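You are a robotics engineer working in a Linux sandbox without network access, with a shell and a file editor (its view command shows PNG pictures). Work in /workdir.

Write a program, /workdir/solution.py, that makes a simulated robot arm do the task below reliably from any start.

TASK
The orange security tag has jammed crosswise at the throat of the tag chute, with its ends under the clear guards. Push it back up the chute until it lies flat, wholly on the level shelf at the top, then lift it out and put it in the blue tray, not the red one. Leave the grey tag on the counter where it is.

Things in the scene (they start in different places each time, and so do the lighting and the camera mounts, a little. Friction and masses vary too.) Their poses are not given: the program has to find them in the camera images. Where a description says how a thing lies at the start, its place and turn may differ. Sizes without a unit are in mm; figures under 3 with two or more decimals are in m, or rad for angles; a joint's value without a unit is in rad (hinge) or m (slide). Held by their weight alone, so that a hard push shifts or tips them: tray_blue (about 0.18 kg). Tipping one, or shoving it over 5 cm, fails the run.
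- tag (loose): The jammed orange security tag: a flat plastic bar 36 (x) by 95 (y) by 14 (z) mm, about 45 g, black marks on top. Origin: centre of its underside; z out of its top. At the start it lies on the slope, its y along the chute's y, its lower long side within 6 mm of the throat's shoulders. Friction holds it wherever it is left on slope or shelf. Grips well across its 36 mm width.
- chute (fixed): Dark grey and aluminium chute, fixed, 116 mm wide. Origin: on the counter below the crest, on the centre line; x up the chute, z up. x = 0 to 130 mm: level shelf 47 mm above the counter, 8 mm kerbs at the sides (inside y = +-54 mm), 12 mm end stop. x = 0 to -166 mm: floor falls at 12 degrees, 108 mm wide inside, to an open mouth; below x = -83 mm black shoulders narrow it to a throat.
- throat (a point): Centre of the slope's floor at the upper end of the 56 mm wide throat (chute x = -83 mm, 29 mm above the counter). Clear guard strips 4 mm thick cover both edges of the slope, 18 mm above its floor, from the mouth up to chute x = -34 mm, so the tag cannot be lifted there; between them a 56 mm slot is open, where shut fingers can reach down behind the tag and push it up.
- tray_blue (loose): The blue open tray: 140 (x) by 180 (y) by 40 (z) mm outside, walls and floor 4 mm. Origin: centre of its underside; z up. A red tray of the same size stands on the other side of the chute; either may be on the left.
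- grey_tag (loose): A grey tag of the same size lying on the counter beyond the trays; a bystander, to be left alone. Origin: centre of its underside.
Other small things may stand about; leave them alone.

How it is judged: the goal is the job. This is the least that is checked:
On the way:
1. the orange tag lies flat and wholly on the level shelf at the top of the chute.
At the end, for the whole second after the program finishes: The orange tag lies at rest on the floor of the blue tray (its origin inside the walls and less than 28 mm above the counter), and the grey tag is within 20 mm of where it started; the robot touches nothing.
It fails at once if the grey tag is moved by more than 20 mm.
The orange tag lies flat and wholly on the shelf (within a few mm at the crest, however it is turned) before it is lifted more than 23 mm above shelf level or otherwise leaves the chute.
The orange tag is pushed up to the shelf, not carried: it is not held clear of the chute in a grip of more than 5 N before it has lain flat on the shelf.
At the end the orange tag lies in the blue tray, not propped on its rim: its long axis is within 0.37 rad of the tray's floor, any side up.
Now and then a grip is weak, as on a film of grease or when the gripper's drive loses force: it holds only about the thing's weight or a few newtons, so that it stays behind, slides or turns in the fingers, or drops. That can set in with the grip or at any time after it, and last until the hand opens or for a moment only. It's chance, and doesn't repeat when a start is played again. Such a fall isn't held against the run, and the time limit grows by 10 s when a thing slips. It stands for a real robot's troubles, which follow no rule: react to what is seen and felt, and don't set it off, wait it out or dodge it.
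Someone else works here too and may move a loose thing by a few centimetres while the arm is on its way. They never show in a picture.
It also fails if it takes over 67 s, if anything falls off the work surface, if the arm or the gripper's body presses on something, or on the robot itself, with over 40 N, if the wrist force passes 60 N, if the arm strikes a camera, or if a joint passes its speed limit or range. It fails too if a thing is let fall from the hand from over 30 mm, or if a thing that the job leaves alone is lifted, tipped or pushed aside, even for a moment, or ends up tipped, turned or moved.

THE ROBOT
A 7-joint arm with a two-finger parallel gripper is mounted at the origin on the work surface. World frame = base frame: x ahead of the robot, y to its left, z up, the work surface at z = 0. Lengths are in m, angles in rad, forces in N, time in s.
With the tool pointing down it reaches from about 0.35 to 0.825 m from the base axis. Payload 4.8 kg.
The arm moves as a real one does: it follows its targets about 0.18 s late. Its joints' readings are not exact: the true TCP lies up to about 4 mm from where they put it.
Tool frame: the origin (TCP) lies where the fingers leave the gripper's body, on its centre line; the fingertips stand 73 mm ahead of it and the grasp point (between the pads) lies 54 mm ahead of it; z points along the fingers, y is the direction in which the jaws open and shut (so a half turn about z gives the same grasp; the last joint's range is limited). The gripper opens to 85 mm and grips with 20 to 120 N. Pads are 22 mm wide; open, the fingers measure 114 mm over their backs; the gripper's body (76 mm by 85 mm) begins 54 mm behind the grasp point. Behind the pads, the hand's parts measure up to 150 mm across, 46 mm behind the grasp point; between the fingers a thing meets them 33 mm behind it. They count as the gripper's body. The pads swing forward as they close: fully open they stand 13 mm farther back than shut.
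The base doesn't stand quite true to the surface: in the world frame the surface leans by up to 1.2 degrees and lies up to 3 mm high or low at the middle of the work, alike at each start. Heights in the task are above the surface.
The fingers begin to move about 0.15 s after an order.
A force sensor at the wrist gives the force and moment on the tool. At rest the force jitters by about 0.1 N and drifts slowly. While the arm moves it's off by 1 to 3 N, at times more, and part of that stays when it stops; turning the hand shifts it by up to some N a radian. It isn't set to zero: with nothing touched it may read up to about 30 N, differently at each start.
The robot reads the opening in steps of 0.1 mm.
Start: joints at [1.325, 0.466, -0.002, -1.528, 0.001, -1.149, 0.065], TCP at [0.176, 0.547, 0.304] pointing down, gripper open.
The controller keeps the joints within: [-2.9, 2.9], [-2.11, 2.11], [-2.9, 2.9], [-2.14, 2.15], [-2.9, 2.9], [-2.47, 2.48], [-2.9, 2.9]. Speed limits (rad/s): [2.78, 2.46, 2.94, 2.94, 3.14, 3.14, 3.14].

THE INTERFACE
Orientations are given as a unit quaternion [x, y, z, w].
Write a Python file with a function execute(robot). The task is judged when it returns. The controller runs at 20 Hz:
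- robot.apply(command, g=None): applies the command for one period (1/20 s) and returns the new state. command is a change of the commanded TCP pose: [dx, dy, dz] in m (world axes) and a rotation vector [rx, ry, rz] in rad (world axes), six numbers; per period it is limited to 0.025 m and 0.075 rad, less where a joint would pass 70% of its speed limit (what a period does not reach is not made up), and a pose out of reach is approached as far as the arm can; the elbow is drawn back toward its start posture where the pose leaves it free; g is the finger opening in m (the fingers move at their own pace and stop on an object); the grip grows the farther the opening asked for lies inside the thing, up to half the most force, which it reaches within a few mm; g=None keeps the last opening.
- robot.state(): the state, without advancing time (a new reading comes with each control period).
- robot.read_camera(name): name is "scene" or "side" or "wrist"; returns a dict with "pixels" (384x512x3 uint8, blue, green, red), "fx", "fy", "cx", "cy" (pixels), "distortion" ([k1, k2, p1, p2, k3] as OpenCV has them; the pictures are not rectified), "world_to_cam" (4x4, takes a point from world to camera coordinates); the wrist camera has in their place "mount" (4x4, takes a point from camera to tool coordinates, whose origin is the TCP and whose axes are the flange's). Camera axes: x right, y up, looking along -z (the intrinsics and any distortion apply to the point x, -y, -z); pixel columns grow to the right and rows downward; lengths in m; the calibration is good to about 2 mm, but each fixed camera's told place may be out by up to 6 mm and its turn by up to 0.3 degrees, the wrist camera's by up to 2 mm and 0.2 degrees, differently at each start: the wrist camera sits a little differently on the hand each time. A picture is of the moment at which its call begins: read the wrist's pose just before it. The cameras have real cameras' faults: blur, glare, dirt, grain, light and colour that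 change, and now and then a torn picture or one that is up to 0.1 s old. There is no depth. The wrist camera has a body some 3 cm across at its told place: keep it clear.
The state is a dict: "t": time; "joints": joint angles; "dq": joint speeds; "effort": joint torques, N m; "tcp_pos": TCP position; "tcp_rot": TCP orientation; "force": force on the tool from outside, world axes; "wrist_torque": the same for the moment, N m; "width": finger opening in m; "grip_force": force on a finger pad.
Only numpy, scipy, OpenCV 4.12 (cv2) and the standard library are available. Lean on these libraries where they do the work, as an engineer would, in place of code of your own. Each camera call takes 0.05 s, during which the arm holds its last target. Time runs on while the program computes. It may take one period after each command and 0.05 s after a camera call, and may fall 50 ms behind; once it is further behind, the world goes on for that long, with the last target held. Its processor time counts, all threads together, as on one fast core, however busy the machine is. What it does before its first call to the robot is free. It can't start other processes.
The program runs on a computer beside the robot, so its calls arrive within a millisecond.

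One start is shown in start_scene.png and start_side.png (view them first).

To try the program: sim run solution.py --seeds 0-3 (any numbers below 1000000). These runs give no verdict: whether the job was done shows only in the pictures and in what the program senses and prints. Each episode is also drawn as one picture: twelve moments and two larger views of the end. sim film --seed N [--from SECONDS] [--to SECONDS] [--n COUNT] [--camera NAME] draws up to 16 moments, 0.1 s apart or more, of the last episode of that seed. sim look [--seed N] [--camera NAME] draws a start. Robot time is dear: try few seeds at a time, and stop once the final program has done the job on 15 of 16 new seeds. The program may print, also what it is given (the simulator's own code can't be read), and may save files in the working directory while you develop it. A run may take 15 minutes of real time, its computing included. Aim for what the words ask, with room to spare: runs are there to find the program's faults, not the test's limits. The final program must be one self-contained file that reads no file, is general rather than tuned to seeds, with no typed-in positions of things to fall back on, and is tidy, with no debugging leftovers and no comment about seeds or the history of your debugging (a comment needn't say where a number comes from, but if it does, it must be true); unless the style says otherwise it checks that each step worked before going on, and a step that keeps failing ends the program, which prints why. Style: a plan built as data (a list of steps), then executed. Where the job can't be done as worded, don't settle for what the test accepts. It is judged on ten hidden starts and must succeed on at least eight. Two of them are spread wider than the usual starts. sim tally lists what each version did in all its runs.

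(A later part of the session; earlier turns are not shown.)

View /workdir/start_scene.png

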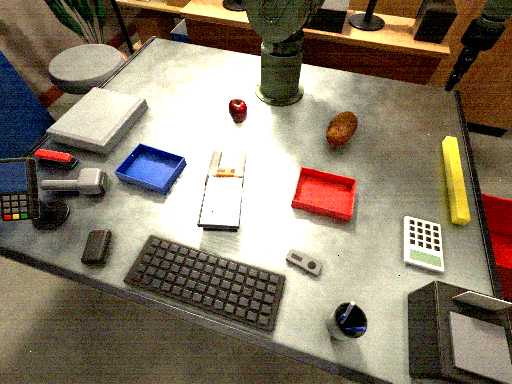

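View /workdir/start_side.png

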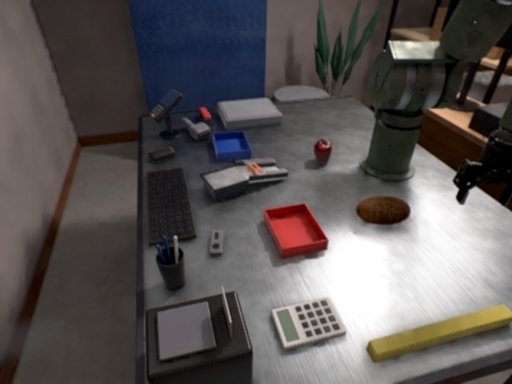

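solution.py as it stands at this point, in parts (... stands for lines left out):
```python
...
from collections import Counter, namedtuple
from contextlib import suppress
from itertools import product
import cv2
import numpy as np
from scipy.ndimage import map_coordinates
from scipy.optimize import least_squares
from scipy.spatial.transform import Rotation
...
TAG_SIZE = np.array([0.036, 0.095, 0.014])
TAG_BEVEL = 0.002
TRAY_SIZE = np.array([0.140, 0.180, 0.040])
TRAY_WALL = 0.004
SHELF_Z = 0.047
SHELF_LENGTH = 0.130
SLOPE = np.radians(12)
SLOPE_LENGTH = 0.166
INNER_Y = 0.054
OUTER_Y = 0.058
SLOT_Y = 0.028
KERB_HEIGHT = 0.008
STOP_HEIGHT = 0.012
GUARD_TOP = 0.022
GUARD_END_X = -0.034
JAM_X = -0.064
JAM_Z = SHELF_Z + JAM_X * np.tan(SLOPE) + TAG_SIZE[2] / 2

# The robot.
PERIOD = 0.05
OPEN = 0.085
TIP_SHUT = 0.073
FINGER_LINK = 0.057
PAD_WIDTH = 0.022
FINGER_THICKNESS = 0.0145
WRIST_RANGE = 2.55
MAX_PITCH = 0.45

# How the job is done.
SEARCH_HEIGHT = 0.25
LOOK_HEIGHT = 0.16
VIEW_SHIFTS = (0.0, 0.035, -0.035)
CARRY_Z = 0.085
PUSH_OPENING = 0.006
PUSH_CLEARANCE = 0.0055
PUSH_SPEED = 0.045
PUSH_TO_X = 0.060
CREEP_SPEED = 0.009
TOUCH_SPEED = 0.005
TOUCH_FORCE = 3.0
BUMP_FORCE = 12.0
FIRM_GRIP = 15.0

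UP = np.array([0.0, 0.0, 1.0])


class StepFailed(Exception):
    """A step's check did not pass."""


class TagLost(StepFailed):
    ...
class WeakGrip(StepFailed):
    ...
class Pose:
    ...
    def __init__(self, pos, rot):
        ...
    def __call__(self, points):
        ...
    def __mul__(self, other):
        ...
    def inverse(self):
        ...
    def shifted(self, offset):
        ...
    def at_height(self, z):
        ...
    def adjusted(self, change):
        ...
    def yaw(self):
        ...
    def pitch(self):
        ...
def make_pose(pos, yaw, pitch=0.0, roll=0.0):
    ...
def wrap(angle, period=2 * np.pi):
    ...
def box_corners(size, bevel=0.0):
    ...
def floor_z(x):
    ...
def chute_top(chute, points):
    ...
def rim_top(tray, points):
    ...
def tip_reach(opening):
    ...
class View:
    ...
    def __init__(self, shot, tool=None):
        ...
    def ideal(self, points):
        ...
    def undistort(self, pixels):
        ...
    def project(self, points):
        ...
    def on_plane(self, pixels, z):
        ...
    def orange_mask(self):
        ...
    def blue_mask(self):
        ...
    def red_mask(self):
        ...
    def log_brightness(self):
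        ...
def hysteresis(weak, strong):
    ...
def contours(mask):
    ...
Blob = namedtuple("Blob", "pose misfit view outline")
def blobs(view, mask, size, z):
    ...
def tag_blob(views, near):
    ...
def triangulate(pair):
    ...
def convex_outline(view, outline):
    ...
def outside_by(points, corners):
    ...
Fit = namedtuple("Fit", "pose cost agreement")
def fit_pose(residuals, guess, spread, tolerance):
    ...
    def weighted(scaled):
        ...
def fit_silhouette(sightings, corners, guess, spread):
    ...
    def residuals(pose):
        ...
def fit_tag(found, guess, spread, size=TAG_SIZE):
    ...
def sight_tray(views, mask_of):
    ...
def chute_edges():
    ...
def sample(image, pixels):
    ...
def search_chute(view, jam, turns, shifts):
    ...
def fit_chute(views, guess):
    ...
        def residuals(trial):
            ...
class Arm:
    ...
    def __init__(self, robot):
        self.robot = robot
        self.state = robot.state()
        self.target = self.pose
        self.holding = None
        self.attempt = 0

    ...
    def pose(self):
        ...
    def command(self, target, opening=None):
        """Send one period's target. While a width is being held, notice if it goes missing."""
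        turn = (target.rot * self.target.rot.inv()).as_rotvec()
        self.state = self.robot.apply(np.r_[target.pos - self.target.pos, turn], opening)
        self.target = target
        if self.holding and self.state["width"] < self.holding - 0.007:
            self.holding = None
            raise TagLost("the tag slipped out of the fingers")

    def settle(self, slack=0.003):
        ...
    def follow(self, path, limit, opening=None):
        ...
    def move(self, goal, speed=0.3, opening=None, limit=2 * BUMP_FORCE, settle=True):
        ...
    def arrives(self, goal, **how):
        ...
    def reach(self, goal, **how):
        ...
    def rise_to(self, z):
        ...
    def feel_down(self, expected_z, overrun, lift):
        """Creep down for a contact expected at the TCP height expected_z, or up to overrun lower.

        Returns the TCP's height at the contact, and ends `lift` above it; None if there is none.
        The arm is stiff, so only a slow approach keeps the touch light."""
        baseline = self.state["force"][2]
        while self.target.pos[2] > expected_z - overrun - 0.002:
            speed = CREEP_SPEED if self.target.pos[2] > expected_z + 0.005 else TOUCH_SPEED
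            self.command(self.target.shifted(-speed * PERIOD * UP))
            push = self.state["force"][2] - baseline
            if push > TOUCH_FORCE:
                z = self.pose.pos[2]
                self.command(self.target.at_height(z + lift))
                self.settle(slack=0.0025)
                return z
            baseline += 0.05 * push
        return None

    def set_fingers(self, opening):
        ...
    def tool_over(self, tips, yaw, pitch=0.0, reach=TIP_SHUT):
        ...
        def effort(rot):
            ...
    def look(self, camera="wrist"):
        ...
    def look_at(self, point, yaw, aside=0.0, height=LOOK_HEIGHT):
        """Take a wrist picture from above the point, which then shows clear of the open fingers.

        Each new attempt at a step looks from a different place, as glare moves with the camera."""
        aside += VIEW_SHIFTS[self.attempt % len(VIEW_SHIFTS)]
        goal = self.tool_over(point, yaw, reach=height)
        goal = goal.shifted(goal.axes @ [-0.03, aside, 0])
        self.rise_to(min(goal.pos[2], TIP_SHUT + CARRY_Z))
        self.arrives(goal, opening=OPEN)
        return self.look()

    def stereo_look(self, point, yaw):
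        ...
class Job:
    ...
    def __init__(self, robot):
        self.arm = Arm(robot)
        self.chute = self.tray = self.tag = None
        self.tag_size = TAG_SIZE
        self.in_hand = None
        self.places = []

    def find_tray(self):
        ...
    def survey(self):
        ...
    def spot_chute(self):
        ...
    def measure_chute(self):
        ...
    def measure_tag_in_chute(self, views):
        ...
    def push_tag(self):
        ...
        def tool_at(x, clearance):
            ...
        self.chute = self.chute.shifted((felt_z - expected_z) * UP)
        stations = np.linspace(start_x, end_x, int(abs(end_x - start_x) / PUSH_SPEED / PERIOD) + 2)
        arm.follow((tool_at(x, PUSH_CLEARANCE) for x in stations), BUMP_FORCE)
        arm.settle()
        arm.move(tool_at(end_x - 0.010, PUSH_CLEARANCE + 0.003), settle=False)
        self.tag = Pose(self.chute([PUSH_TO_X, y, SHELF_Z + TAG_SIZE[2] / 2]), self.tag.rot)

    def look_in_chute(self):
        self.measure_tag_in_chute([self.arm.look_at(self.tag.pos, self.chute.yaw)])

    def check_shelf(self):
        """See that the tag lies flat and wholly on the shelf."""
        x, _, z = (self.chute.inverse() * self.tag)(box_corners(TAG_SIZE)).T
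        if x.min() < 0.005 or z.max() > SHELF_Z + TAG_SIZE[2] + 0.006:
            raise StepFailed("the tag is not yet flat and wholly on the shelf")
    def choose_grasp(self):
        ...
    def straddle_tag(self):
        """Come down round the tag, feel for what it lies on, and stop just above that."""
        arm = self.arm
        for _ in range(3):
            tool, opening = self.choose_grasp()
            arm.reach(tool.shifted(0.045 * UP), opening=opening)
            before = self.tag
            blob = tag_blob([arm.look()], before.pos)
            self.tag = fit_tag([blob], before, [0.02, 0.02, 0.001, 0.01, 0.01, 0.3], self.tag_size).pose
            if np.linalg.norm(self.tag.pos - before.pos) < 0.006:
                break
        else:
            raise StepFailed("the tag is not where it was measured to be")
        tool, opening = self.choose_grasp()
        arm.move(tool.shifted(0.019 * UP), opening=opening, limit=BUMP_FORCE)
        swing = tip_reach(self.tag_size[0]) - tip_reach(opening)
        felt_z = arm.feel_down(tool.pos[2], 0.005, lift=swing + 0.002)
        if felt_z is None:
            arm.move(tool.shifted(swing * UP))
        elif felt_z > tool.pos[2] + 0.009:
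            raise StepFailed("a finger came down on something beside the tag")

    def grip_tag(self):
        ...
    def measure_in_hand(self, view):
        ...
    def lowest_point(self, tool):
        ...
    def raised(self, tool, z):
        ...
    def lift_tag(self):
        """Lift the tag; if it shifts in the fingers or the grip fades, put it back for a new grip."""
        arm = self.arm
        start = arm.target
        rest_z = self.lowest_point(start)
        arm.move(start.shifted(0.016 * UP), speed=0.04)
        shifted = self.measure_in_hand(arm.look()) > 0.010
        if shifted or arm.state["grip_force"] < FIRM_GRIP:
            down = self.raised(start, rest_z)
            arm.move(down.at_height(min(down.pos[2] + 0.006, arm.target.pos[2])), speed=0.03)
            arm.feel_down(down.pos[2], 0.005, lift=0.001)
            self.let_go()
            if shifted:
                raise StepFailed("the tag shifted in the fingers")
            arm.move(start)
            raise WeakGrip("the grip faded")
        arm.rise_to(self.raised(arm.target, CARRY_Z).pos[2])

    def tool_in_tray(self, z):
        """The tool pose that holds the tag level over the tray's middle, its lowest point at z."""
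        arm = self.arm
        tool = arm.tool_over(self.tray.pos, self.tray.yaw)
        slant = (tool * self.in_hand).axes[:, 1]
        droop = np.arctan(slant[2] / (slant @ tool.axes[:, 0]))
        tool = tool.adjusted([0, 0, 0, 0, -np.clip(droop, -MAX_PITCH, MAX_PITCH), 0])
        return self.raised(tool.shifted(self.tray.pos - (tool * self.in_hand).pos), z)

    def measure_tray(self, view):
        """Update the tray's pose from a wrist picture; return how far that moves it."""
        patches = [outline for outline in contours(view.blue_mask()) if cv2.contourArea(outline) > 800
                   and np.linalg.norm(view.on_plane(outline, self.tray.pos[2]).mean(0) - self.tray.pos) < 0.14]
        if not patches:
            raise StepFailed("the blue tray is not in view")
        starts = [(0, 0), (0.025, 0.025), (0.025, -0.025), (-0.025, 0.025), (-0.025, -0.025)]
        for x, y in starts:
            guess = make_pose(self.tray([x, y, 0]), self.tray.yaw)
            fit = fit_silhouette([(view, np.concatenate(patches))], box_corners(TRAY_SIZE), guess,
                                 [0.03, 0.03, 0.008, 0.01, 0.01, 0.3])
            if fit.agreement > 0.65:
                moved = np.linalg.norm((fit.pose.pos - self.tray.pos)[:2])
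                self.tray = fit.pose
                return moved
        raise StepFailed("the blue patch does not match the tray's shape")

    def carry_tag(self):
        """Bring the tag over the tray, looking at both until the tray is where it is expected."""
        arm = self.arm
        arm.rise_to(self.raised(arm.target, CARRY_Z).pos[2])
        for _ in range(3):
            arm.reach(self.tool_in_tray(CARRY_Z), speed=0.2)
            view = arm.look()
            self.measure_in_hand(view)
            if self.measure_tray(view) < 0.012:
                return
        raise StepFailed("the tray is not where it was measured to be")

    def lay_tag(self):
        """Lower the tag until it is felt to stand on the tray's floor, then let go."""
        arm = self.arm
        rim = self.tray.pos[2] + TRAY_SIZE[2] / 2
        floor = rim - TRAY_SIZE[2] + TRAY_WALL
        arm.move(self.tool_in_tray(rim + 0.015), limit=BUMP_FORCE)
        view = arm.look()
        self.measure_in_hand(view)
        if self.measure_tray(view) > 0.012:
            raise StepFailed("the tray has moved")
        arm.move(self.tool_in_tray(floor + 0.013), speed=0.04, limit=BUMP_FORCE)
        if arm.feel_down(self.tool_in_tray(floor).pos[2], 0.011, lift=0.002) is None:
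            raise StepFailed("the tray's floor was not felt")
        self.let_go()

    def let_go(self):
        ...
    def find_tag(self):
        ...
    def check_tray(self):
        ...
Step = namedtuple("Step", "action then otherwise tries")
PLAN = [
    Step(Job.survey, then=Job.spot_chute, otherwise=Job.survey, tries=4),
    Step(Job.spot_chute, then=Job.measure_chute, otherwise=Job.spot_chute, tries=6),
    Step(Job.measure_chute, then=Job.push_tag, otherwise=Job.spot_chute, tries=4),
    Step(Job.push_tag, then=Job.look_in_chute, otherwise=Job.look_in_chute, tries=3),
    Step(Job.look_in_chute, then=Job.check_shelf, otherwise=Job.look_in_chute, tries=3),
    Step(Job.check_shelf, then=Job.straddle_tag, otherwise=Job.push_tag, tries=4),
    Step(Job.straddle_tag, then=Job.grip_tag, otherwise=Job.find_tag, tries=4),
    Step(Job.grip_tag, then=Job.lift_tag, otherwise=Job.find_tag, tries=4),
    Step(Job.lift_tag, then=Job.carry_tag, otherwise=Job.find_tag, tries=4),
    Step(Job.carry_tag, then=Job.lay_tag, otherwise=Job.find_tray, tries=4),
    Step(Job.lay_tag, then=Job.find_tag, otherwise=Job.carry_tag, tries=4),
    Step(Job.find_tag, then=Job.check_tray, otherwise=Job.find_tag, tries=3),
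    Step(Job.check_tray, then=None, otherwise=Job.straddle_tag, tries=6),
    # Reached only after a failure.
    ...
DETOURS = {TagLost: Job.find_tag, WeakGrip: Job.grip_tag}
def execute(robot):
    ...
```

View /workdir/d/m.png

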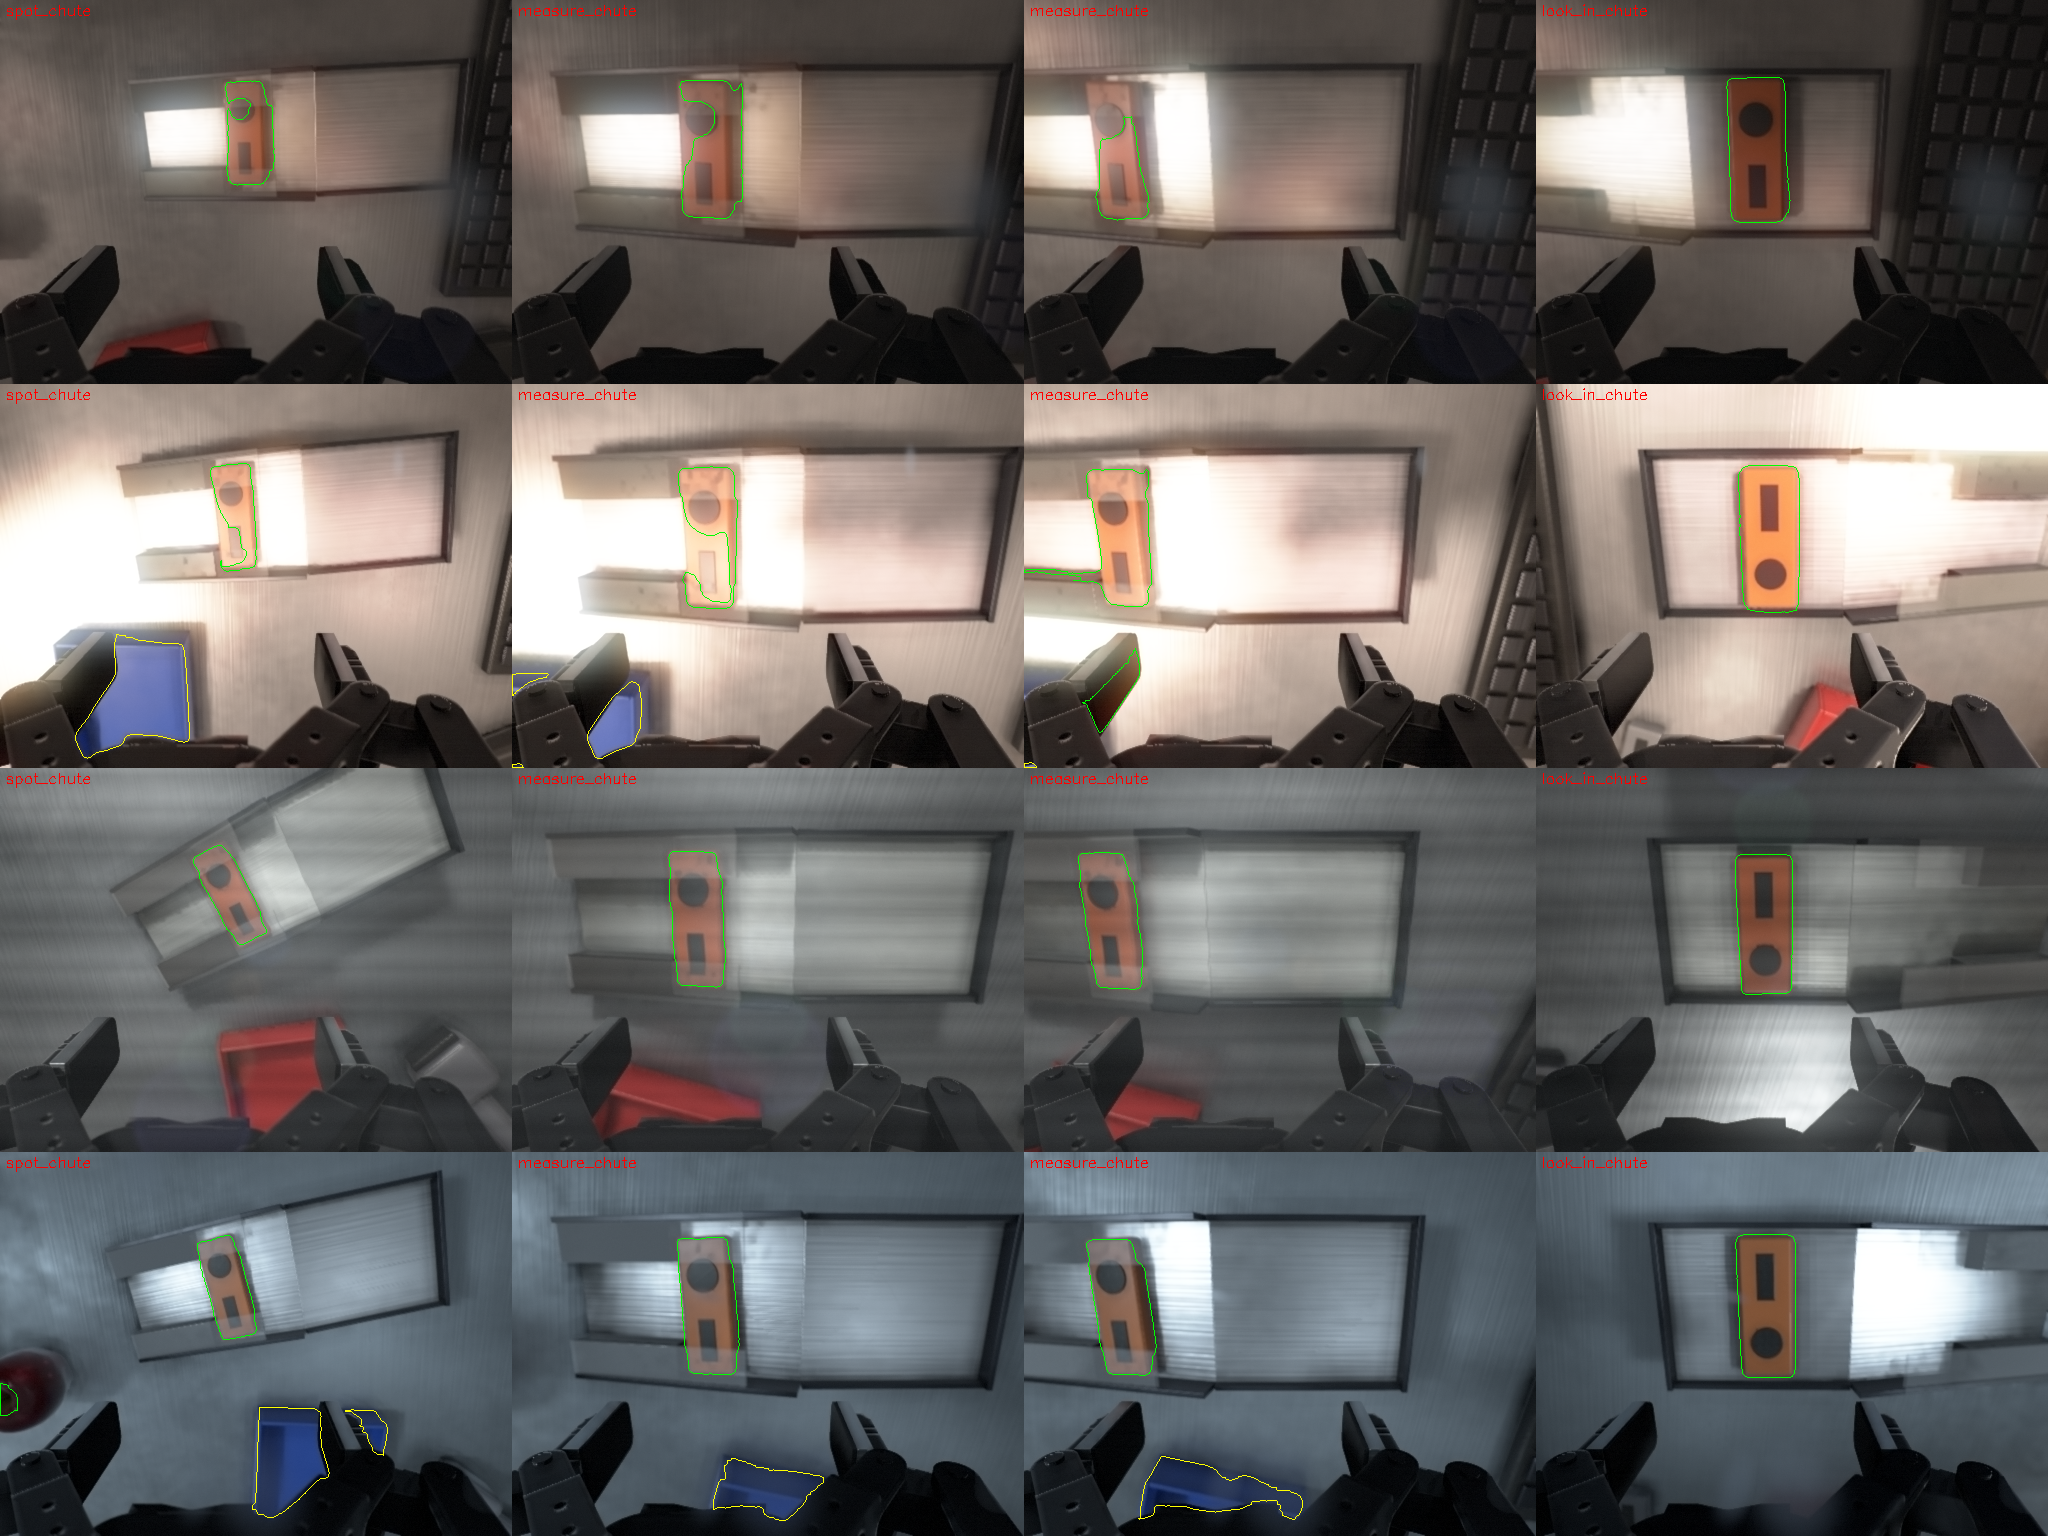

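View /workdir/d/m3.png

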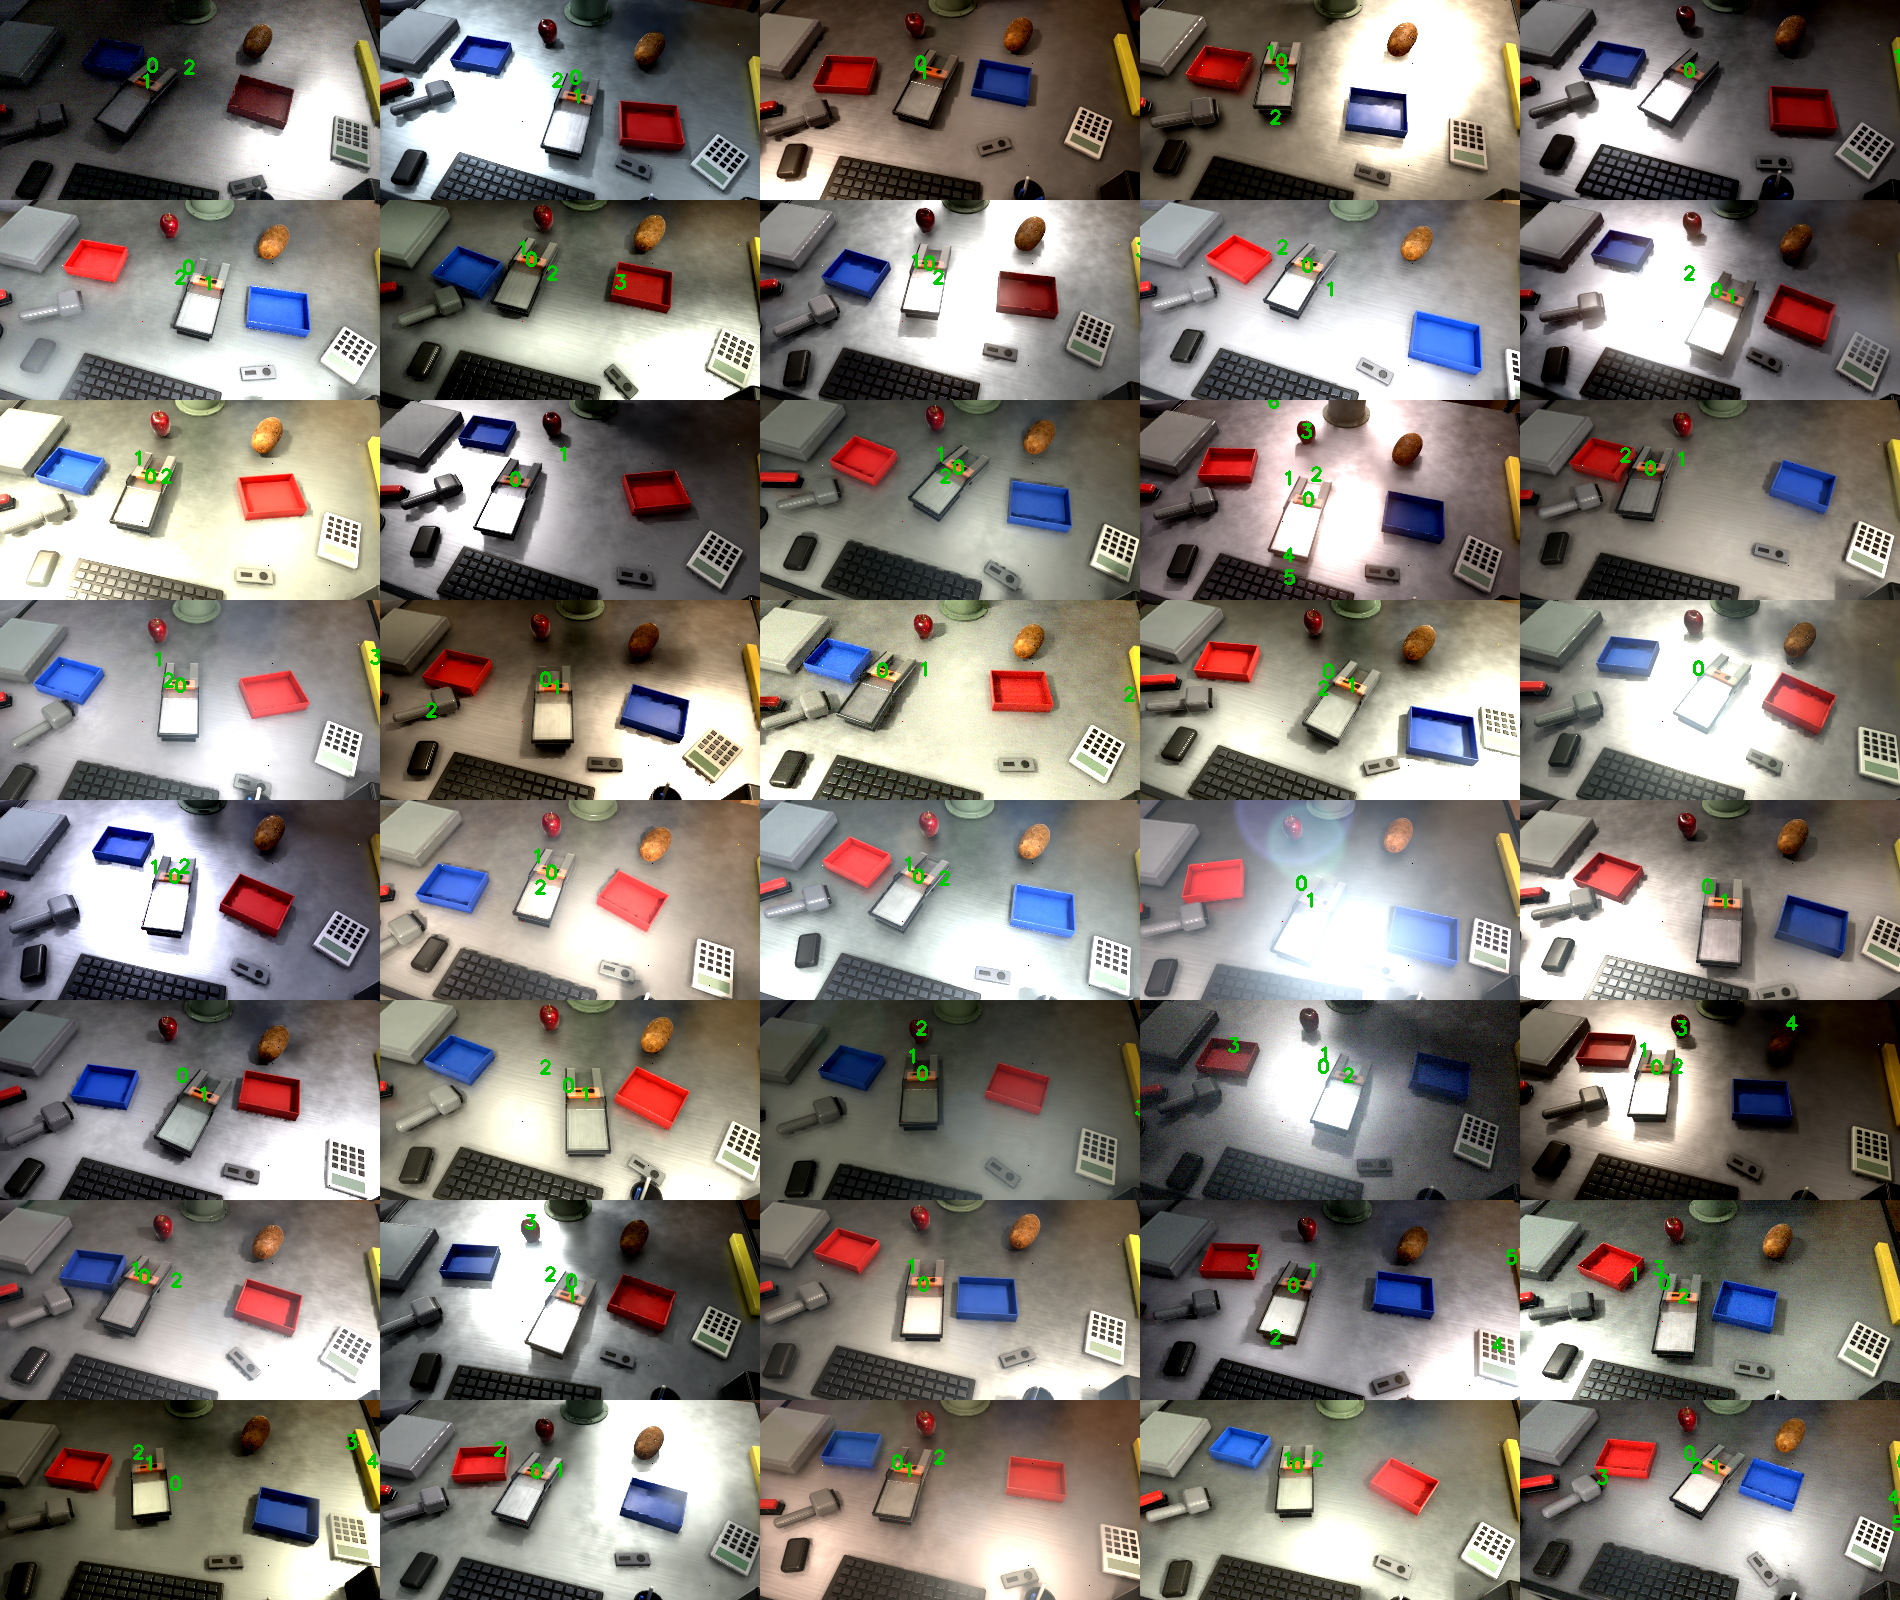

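```bash
cd /workdir; python3 - <<'E'
s=open('solution.py').read()
def rep(a,b):
    global s
    assert s.count(a)==1,a
    s=s.replace(a,b)
rep('''            arm.reach(tool.shifted(0.045 * UP), opening=opening)
''','''            hover = tool.shifted(0.045 * UP)
            if hover.pos[2] < CLEAR_Z - 0.015:
                arm.rise_to(CLEAR_Z)
                arm.move(hover.at_height(CLEAR_Z), opening=opening, settle=False)
            arm.reach(hover, opening=opening)
''')
rep("min(goal.pos[2], TIP_SHUT + CARRY_Z)","min(goal.pos[2], CLEAR_Z)")
rep("CARRY_Z = 0.085\n","CARRY_Z = 0.085\nCLEAR_Z = CARRY_Z + TIP_SHUT\n")
rep('''        """Bring the tag over the tray, looking at both until the tray is where it is expected."""
        arm = self.arm
        arm.rise_to(self.raised(arm.target, CARRY_Z).pos[2])
        for _ in range(3):
            arm.reach(self.tool_in_tray(CARRY_Z), speed=0.2)
''','''        """Bring the tag over the tray, looking at both until the tray is where it is expected.

        The carry is low, to keep a fall short; a new attempt goes higher, for a wider view."""
        arm = self.arm
        height = CARRY_Z + 0.02 * arm.attempt
        arm.rise_to(self.raised(arm.target, height).pos[2])
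        for _ in range(3):
            arm.reach(self.tool_in_tray(height), speed=0.2)
''')
rep('''        if self.measure_tray(view) > 0.012:
            raise StepFailed("the tray has moved")
''','''        moved = self.measure_tray(view)
        if moved is not None and moved > TRAY_SLACK:
            raise StepFailed("the tray has moved")
''')
rep('''            if self.measure_tray(view) < 0.012:
                return
''','''            moved = self.measure_tray(view)
            if moved is None:
                raise StepFailed("the blue tray does not show under the hand")
            if moved < TRAY_SLACK:
                return
''')
rep("FIRM_GRIP = 15.0\n","FIRM_GRIP = 15.0\nTRAY_SLACK = 0.012\n")
rep('''"""Update the tray's pose from a wrist picture; return how far that moves it."""''','''"""Update the tray's pose from a wrist picture.

        Returns how far that moves it; None if the picture does not show the tray well."""''')
rep('''            raise StepFailed("the blue tray is not in view")''','''            return None''')
rep('''        raise StepFailed("the blue patch does not match the tray's shape")''','''        return None''')
rep('''        arm.rise_to(self.raised(arm.target, CARRY_Z).pos[2])

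    def tool_in_tray''','''
    def tool_in_tray''')
rep('''# How the job is done.
''','''# How the job is done. SEARCH_ and LOOK_HEIGHT are the TCP's over what it looks at, CARRY_Z is the
# carried tag's, and with the TCP at CLEAR_Z the fingers pass over the chute and the trays.
''')
rep("JAM_X = -0.064\n","JAM_X = -0.064  # the centre of a tag that lies against the throat's shoulders\n")
rep('''        self.holding = None
        self.attempt = 0''','''        self.holding = None  # the width of what is gripped
        self.attempt = 0  # how often the present step has failed''')
rep('''        self.tag_size = TAG_SIZE
        self.in_hand = None
''','''        self.tag_size = TAG_SIZE  # width and height swap if it falls on its edge
        self.in_hand = None  # the held tag's pose in the tool's frame
''')
rep('''    def look_in_chute(self):
''','''    def look_in_chute(self):
        """Measure where the push has left the tag."""
''')
open('solution.py','w').write(s)
E
(cat solution.py; echo "DROPS=[('c',0.075)]"; cat hook.py tail.py) > dev.py; sim run dev.py --seeds 4,135,108 | cut -c1-170 | grep -v -e drawn -e search
```

```text
seed 4: ran (66.11 s, 0.11 s of it while the program computed)
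  peaks (forces smoothed over 0.04 s; joint_speed as a share of its limit): {'wrist_N': 22.07, 'joint_speed': 0.41}
  printed:
      [0.3] survey  tray [0.5573 0.4125 0.0182] -0.03 w 0.0854 g 0
      [3.9] spot_chute rel [-0.064   0.      0.0404] yaw -0.000 pitch 0.00 chute [ 0.5555 -0.0645  0.    ] [ 0.      0.     -0.2263] w 0.0850 g 0
      [6.5] measure_chute rel [-0.0643 -0.0009  0.0397] yaw -0.041 pitch 0.01 chute [ 0.558  -0.0636 -0.0038] [-0.0016  0.0008 -0.2362] w 0.0850 g 0
         feel 0.09605708956254577 err 0.9 mm
      [16.8] push_tag rel [ 0.06   -0.0009  0.054 ] yaw -0.041 pitch 0.01 chute [ 0.558  -0.0636 -0.0029] [-0.0016  0.0008 -0.2362] w 0.0060 g 0
      [20.1] look_in_chute rel [0.0575 0.0006 0.0549] yaw -0.002 pitch -0.00 w 0.0850 g 0
      [20.1] check_shelf rel [0.0575 0.0006 0.0549] yaw -0.002 pitch -0.00 w 0.0850 g 0
         feel 0.11306585052396062 err -0.0 mm
      [25.7] straddle_tag rel [0.0578 0.0007 0.0553] yaw -0.003 pitch -0.00 w 0.0580 g 0
      [26.1] grip_tag rel [0.0578 0.0007 0.0553] yaw -0.003 pitch -0.00 w 0.0343 g 60
         in hand moved 2.8 mm [-0.001   0.0001  0.0697] [0.9997 0.0013 0.0258]
      [27.0] lift_tag rel [0.0578 0.0007 0.0553] yaw -0.003 pitch -0.00 w 0.0343 g 60
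    DROP ('c', 0.075) 28.3
      [29.6] carry_tag rel [0.0578 0.0007 0.0553] yaw -0.003 pitch -0.00 tray [0.5573 0.4125 0.0182] -0.03 w 0.0217 g 0
    29.6 s, carry_tag: the tag slipped out of the fingers
      [35.4] find_tag rel [0.0127 0.1288 0.0083] yaw 0.015 pitch -0.04 w 0.0850 g 0
      [35.4] check_tray rel [ 0.0523 -0.3527 -0.013 ] yaw -0.195 pitch -0.04 tray [0.5573 0.4125 0.0182] -0.03 w 0.0850 g 0
    35.4 s, check_tray: the tag does not lie on the blue tray's floor
         feel 0.06359953168038375 err -1.5 mm
      [41.8] straddle_tag rel [0.0131 0.1293 0.0076] yaw 0.015 pitch -0.04 w 0.0580 g 0
      [42.2] grip_tag rel [0.0131 0.1293 0.0076] yaw 0.015 pitch -0.04 w 0.0343 g 59
      [42.8] lift_tag rel [0.0131 0.1293 0.0076] yaw 0.015 pitch -0.04 w 0.0212 g 0
    42.8 s, lift_tag: the tag slipped out of the fingers
      [46.6] find_tag rel [0.0118 0.1281 0.0082] yaw 0.017 pitch -0.04 w 0.0850 g 0
      [46.6] check_tray rel [ 0.0513 -0.3532 -0.0131] yaw -0.193 pitch -0.04 tray [0.5573 0.4125 0.0182] -0.03 w 0.0850 g 0
    46.6 s, check_tray: the tag does not lie on the blue tray's floor
         feel 0.0636610704533169 err -1.4 mm
      [52.9] straddle_tag rel [0.0121 0.1288 0.0076] yaw 0.015 pitch -0.04 w 0.0580 g 0
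      [53.3] grip_tag rel [0.0121 0.1288 0.0076] yaw 0.015 pitch -0.04 w 0.0344 g 59
         in hand moved 2.6 mm [-0.0003  0.0002  0.0676] [ 0.9998 -0.0008  0.0187]
      [54.1] lift_tag rel [0.0121 0.1288 0.0076] yaw 0.015 pitch -0.04 w 0.0343 g 60
         in hand moved 4.1 mm [-0.0015 -0.0002  0.0708] [ 0.9994 -0.0067  0.034 ]
      [57.2] carry_tag rel [0.0121 0.1288 0.0076] yaw 0.015 pitch -0.04 tray [0.5583 0.4129 0.0019] 0.00 w 0.0343 g 60
         in hand moved 2.2 mm [-0.0018 -0.0003  0.0717] [ 0.9999 -0.0088  0.0074]
         feel 0.0699191671171733 err 5.3 mm
      [61.4] lay_tag rel [ 0.0007  0.0002 -0.0048] yaw 0.010 pitch -0.00 w 0.0520 g 0
      [64.8] find_tag rel [-0.1111  0.4658  0.0006] yaw 0.241 pitch 0.01 w 0.0850 g 0
      [64.8] check_tray rel [ 0.0013  0.0028 -0.0061] yaw 0.005 pitch 0.01 tray [0.5577 0.4124 0.0031] -0.00 w 0.0850 g 0
    64.8 s: the orange tag lies in the blue tray.
    d/r_1799215416011439895.pkl
seed 135: ran (56.28 s, 0.17 s of it while the program computed)
  peaks (forces smoothed over 0.04 s; joint_speed as a share of its limit): {'wrist_N': 21.72, 'joint_speed': 0.42}
  printed:
      [0.3] survey  tray [0.5501 0.3902 0.018 ] -0.14 w 0.0854 g 0
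      [3.9] spot_chute rel [-0.064  -0.      0.0404] yaw -0.000 pitch 0.00 chute [ 0.505  -0.0475  0.    ] [0.     0.     0.3113] w 0.0850 g 0
      [6.4] measure_chute rel [-0.0674 -0.0013  0.0387] yaw -0.020 pitch 0.01 chute [ 0.5088 -0.0465 -0.0046] [-0.0011  0.001   0.3076] w 0.0850 g 0
         feel 0.09639417853241403 err 2.4 mm
      [16.3] push_tag rel [ 0.06   -0.0013  0.054 ] yaw -0.020 pitch 0.01 chute [ 0.5088 -0.0465 -0.0022] [-0.0011  0.001   0.3076] w 0.0060 g 0
      [19.7] look_in_chute rel [0.061  0.0022 0.0536] yaw -0.005 pitch -0.00 w 0.0850 g 0
      [19.7] check_shelf rel [0.061  0.0022 0.0536] yaw -0.005 pitch -0.00 w 0.0850 g 0
         feel 0.11267893617693035 err 2.7 mm
      [25.3] straddle_tag rel [0.0614 0.004  0.0516] yaw -0.005 pitch -0.01 w 0.0580 g 0
      [25.7] grip_tag rel [0.0614 0.004  0.0516] yaw -0.005 pitch -0.01 w 0.0343 g 60
         in hand moved 4.0 mm [-0.0009 -0.001   0.0724] [-0.9996 -0.0019  0.0276]
      [26.6] lift_tag rel [0.0614 0.004  0.0516] yaw -0.005 pitch -0.01 w 0.0343 g 60
    DROP ('c', 0.075) 27.7583
      [29.1] carry_tag rel [0.0614 0.004  0.0516] yaw -0.005 pitch -0.01 tray [0.5501 0.3902 0.018 ] -0.14 w 0.0217 g 0
    29.1 s, carry_tag: the tag slipped out of the fingers
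      [34.9] find_tag rel [0.0817 0.1131 0.0057] yaw 0.203 pitch -0.07 w 0.0850 g 0
      [34.9] check_tray rel [ 0.0449 -0.3008 -0.0147] yaw 0.651 pitch -0.07 tray [0.5501 0.3902 0.018 ] -0.14 w 0.0850 g 0
    34.9 s, check_tray: the tag does not lie on the blue tray's floor
         feel 0.06389734181378326 err 1.9 mm
      [40.5] straddle_tag rel [0.0807 0.1147 0.0039] yaw 0.203 pitch -0.08 w 0.0580 g 0
      [41.0] grip_tag rel [0.0807 0.1147 0.0039] yaw 0.203 pitch -0.08 w 0.0342 g 60
         in hand moved 3.2 mm [-0.0022 -0.0001  0.0717] [-0.9996 -0.0036 -0.027 ]
      [42.0] lift_tag rel [0.0807 0.1147 0.0039] yaw 0.203 pitch -0.08 w 0.0342 g 60
         in hand moved 7.4 mm [-0.0031 -0.001   0.0754] [-0.995  -0.0038 -0.1002]
      [45.4] carry_tag rel [0.0807 0.1147 0.0039] yaw 0.203 pitch -0.08 tray [0.5502 0.3916 0.006 ] -0.12 w 0.0342 g 60
         in hand moved 1.4 mm [-0.0029 -0.0011  0.0761] [-0.9934 -0.003  -0.1149]
         feel 0.0704334548620702 err -2.5 mm
      [51.7] lay_tag rel [ 0.0002  0.0003 -0.0109] yaw -0.003 pitch -0.00 w 0.0520 g 0
      [54.9] find_tag rel [0.1717 0.4039 0.0009] yaw -0.434 pitch -0.06 w 0.0850 g 0
      [54.9] check_tray rel [-0.0006 -0.0009 -0.0064] yaw 0.002 pitch -0.05 tray [0.5509 0.3913 0.0045] -0.13 w 0.0850 g 0
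    54.9 s: the orange tag lies in the blue tray.
    d/r_1799215404652142771.pkl
seed 108: ran (56.47 s, 0.07 s of it while the program computed)
  peaks (forces smoothed over 0.04 s; joint_speed as a share of its limit): {'wrist_N': 22.51, 'joint_speed': 0.42}; upsets: ['tray_blue was moved 27 mm at 44.2 s']
  printed:
      [0.3] survey  tray [0.5759 0.4132 0.0182] 0.01 w 0.0854 g 0
      [3.8] spot_chute rel [-0.064   0.      0.0404] yaw -0.000 pitch 0.00 chute [ 0.4943 -0.0507  0.    ] [ 0.      0.     -0.0856] w 0.0850 g 0
      [6.2] measure_chute rel [-0.0667 -0.0027  0.0398] yaw 0.008 pitch -0.00 chute [ 0.5004 -0.0508 -0.0044] [-0.0019  0.0014 -0.081 ] w 0.0850 g 0
         feel 0.09635423183936076 err 1.9 mm
      [16.3] push_tag rel [ 0.06   -0.0027  0.054 ] yaw 0.008 pitch -0.00 chute [ 0.5004 -0.0508 -0.0025] [-0.0019  0.0014 -0.081 ] w 0.0060 g 0
      [19.6] look_in_chute rel [0.0608 0.0004 0.0543] yaw -0.001 pitch 0.00 w 0.0850 g 0
      [19.6] check_shelf rel [0.0608 0.0004 0.0543] yaw -0.001 pitch 0.00 w 0.0850 g 0
         feel 0.11298822251986923 err 0.9 mm
      [25.5] straddle_tag rel [0.0608 0.0016 0.054 ] yaw -0.002 pitch -0.00 w 0.0580 g 0
      [26.0] grip_tag rel [0.0608 0.0016 0.054 ] yaw -0.002 pitch -0.00 w 0.0343 g 60
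         in hand moved 1.6 mm [-0.0007  0.0001  0.069 ] [-1.     -0.0047  0.0081]
      [26.8] lift_tag rel [0.0608 0.0016 0.054 ] yaw -0.002 pitch -0.00 w 0.0343 g 60
    DROP ('c', 0.075) 28.0167
      [29.4] carry_tag rel [0.0608 0.0016 0.054 ] yaw -0.002 pitch -0.00 tray [0.5759 0.4132 0.0182] 0.01 w 0.0217 g 0
    29.4 s, carry_tag: the tag slipped out of the fingers
      [35.0] find_tag rel [0.0527 0.1285 0.006 ] yaw 0.016 pitch -0.01 w 0.0850 g 0
      [35.0] check_tray rel [-0.0143 -0.34   -0.015 ] yaw -0.071 pitch -0.01 tray [0.5759 0.4132 0.0182] 0.01 w 0.0850 g 0
    35.0 s, check_tray: the tag does not lie on the blue tray's floor
         feel 0.06363426786935032 err 0.0 mm
      [41.4] straddle_tag rel [0.0521 0.1297 0.0058] yaw 0.014 pitch -0.01 w 0.0580 g 0
      [41.8] grip_tag rel [0.0521 0.1297 0.0058] yaw 0.014 pitch -0.01 w 0.0344 g 59
         in hand moved 1.5 mm [-0.0014  0.0004  0.0679] [-1.     -0.005   0.0081]
      [42.7] lift_tag rel [0.0521 0.1297 0.0058] yaw 0.014 pitch -0.01 w 0.0343 g 60
         in hand moved 3.2 mm [-0.0024 -0.0005  0.0702] [-1.     -0.0015 -0.0029]
         in hand moved 1.3 mm [-0.0027 -0.0006  0.0709] [-0.9999 -0.0002 -0.0157]
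      [47.0] carry_tag rel [0.0521 0.1297 0.0058] yaw 0.014 pitch -0.01 tray [0.5617 0.3963 0.0047] 0.03 w 0.0343 g 60
         in hand moved 1.3 mm [-0.0026 -0.0004  0.0718] [-0.9997 -0.0022 -0.0227]
         feel 0.06847871398129131 err 0.9 mm
      [51.9] lay_tag rel [ 0.     -0.0002 -0.0092] yaw -0.001 pitch -0.00 w 0.0520 g 0
      [55.2] find_tag rel [0.0247 0.4485 0.0006] yaw 0.104 pitch -0.08 w 0.0850 g 0
      [55.2] check_tray rel [-0.0006 -0.0016 -0.0076] yaw -0.006 pitch -0.08 tray [0.5619 0.3959 0.0048] 0.03 w 0.0850 g 0
    55.2 s: the orange tag lies in the blue tray.
    d/r_1799215405947218387.pkl
3 run
```

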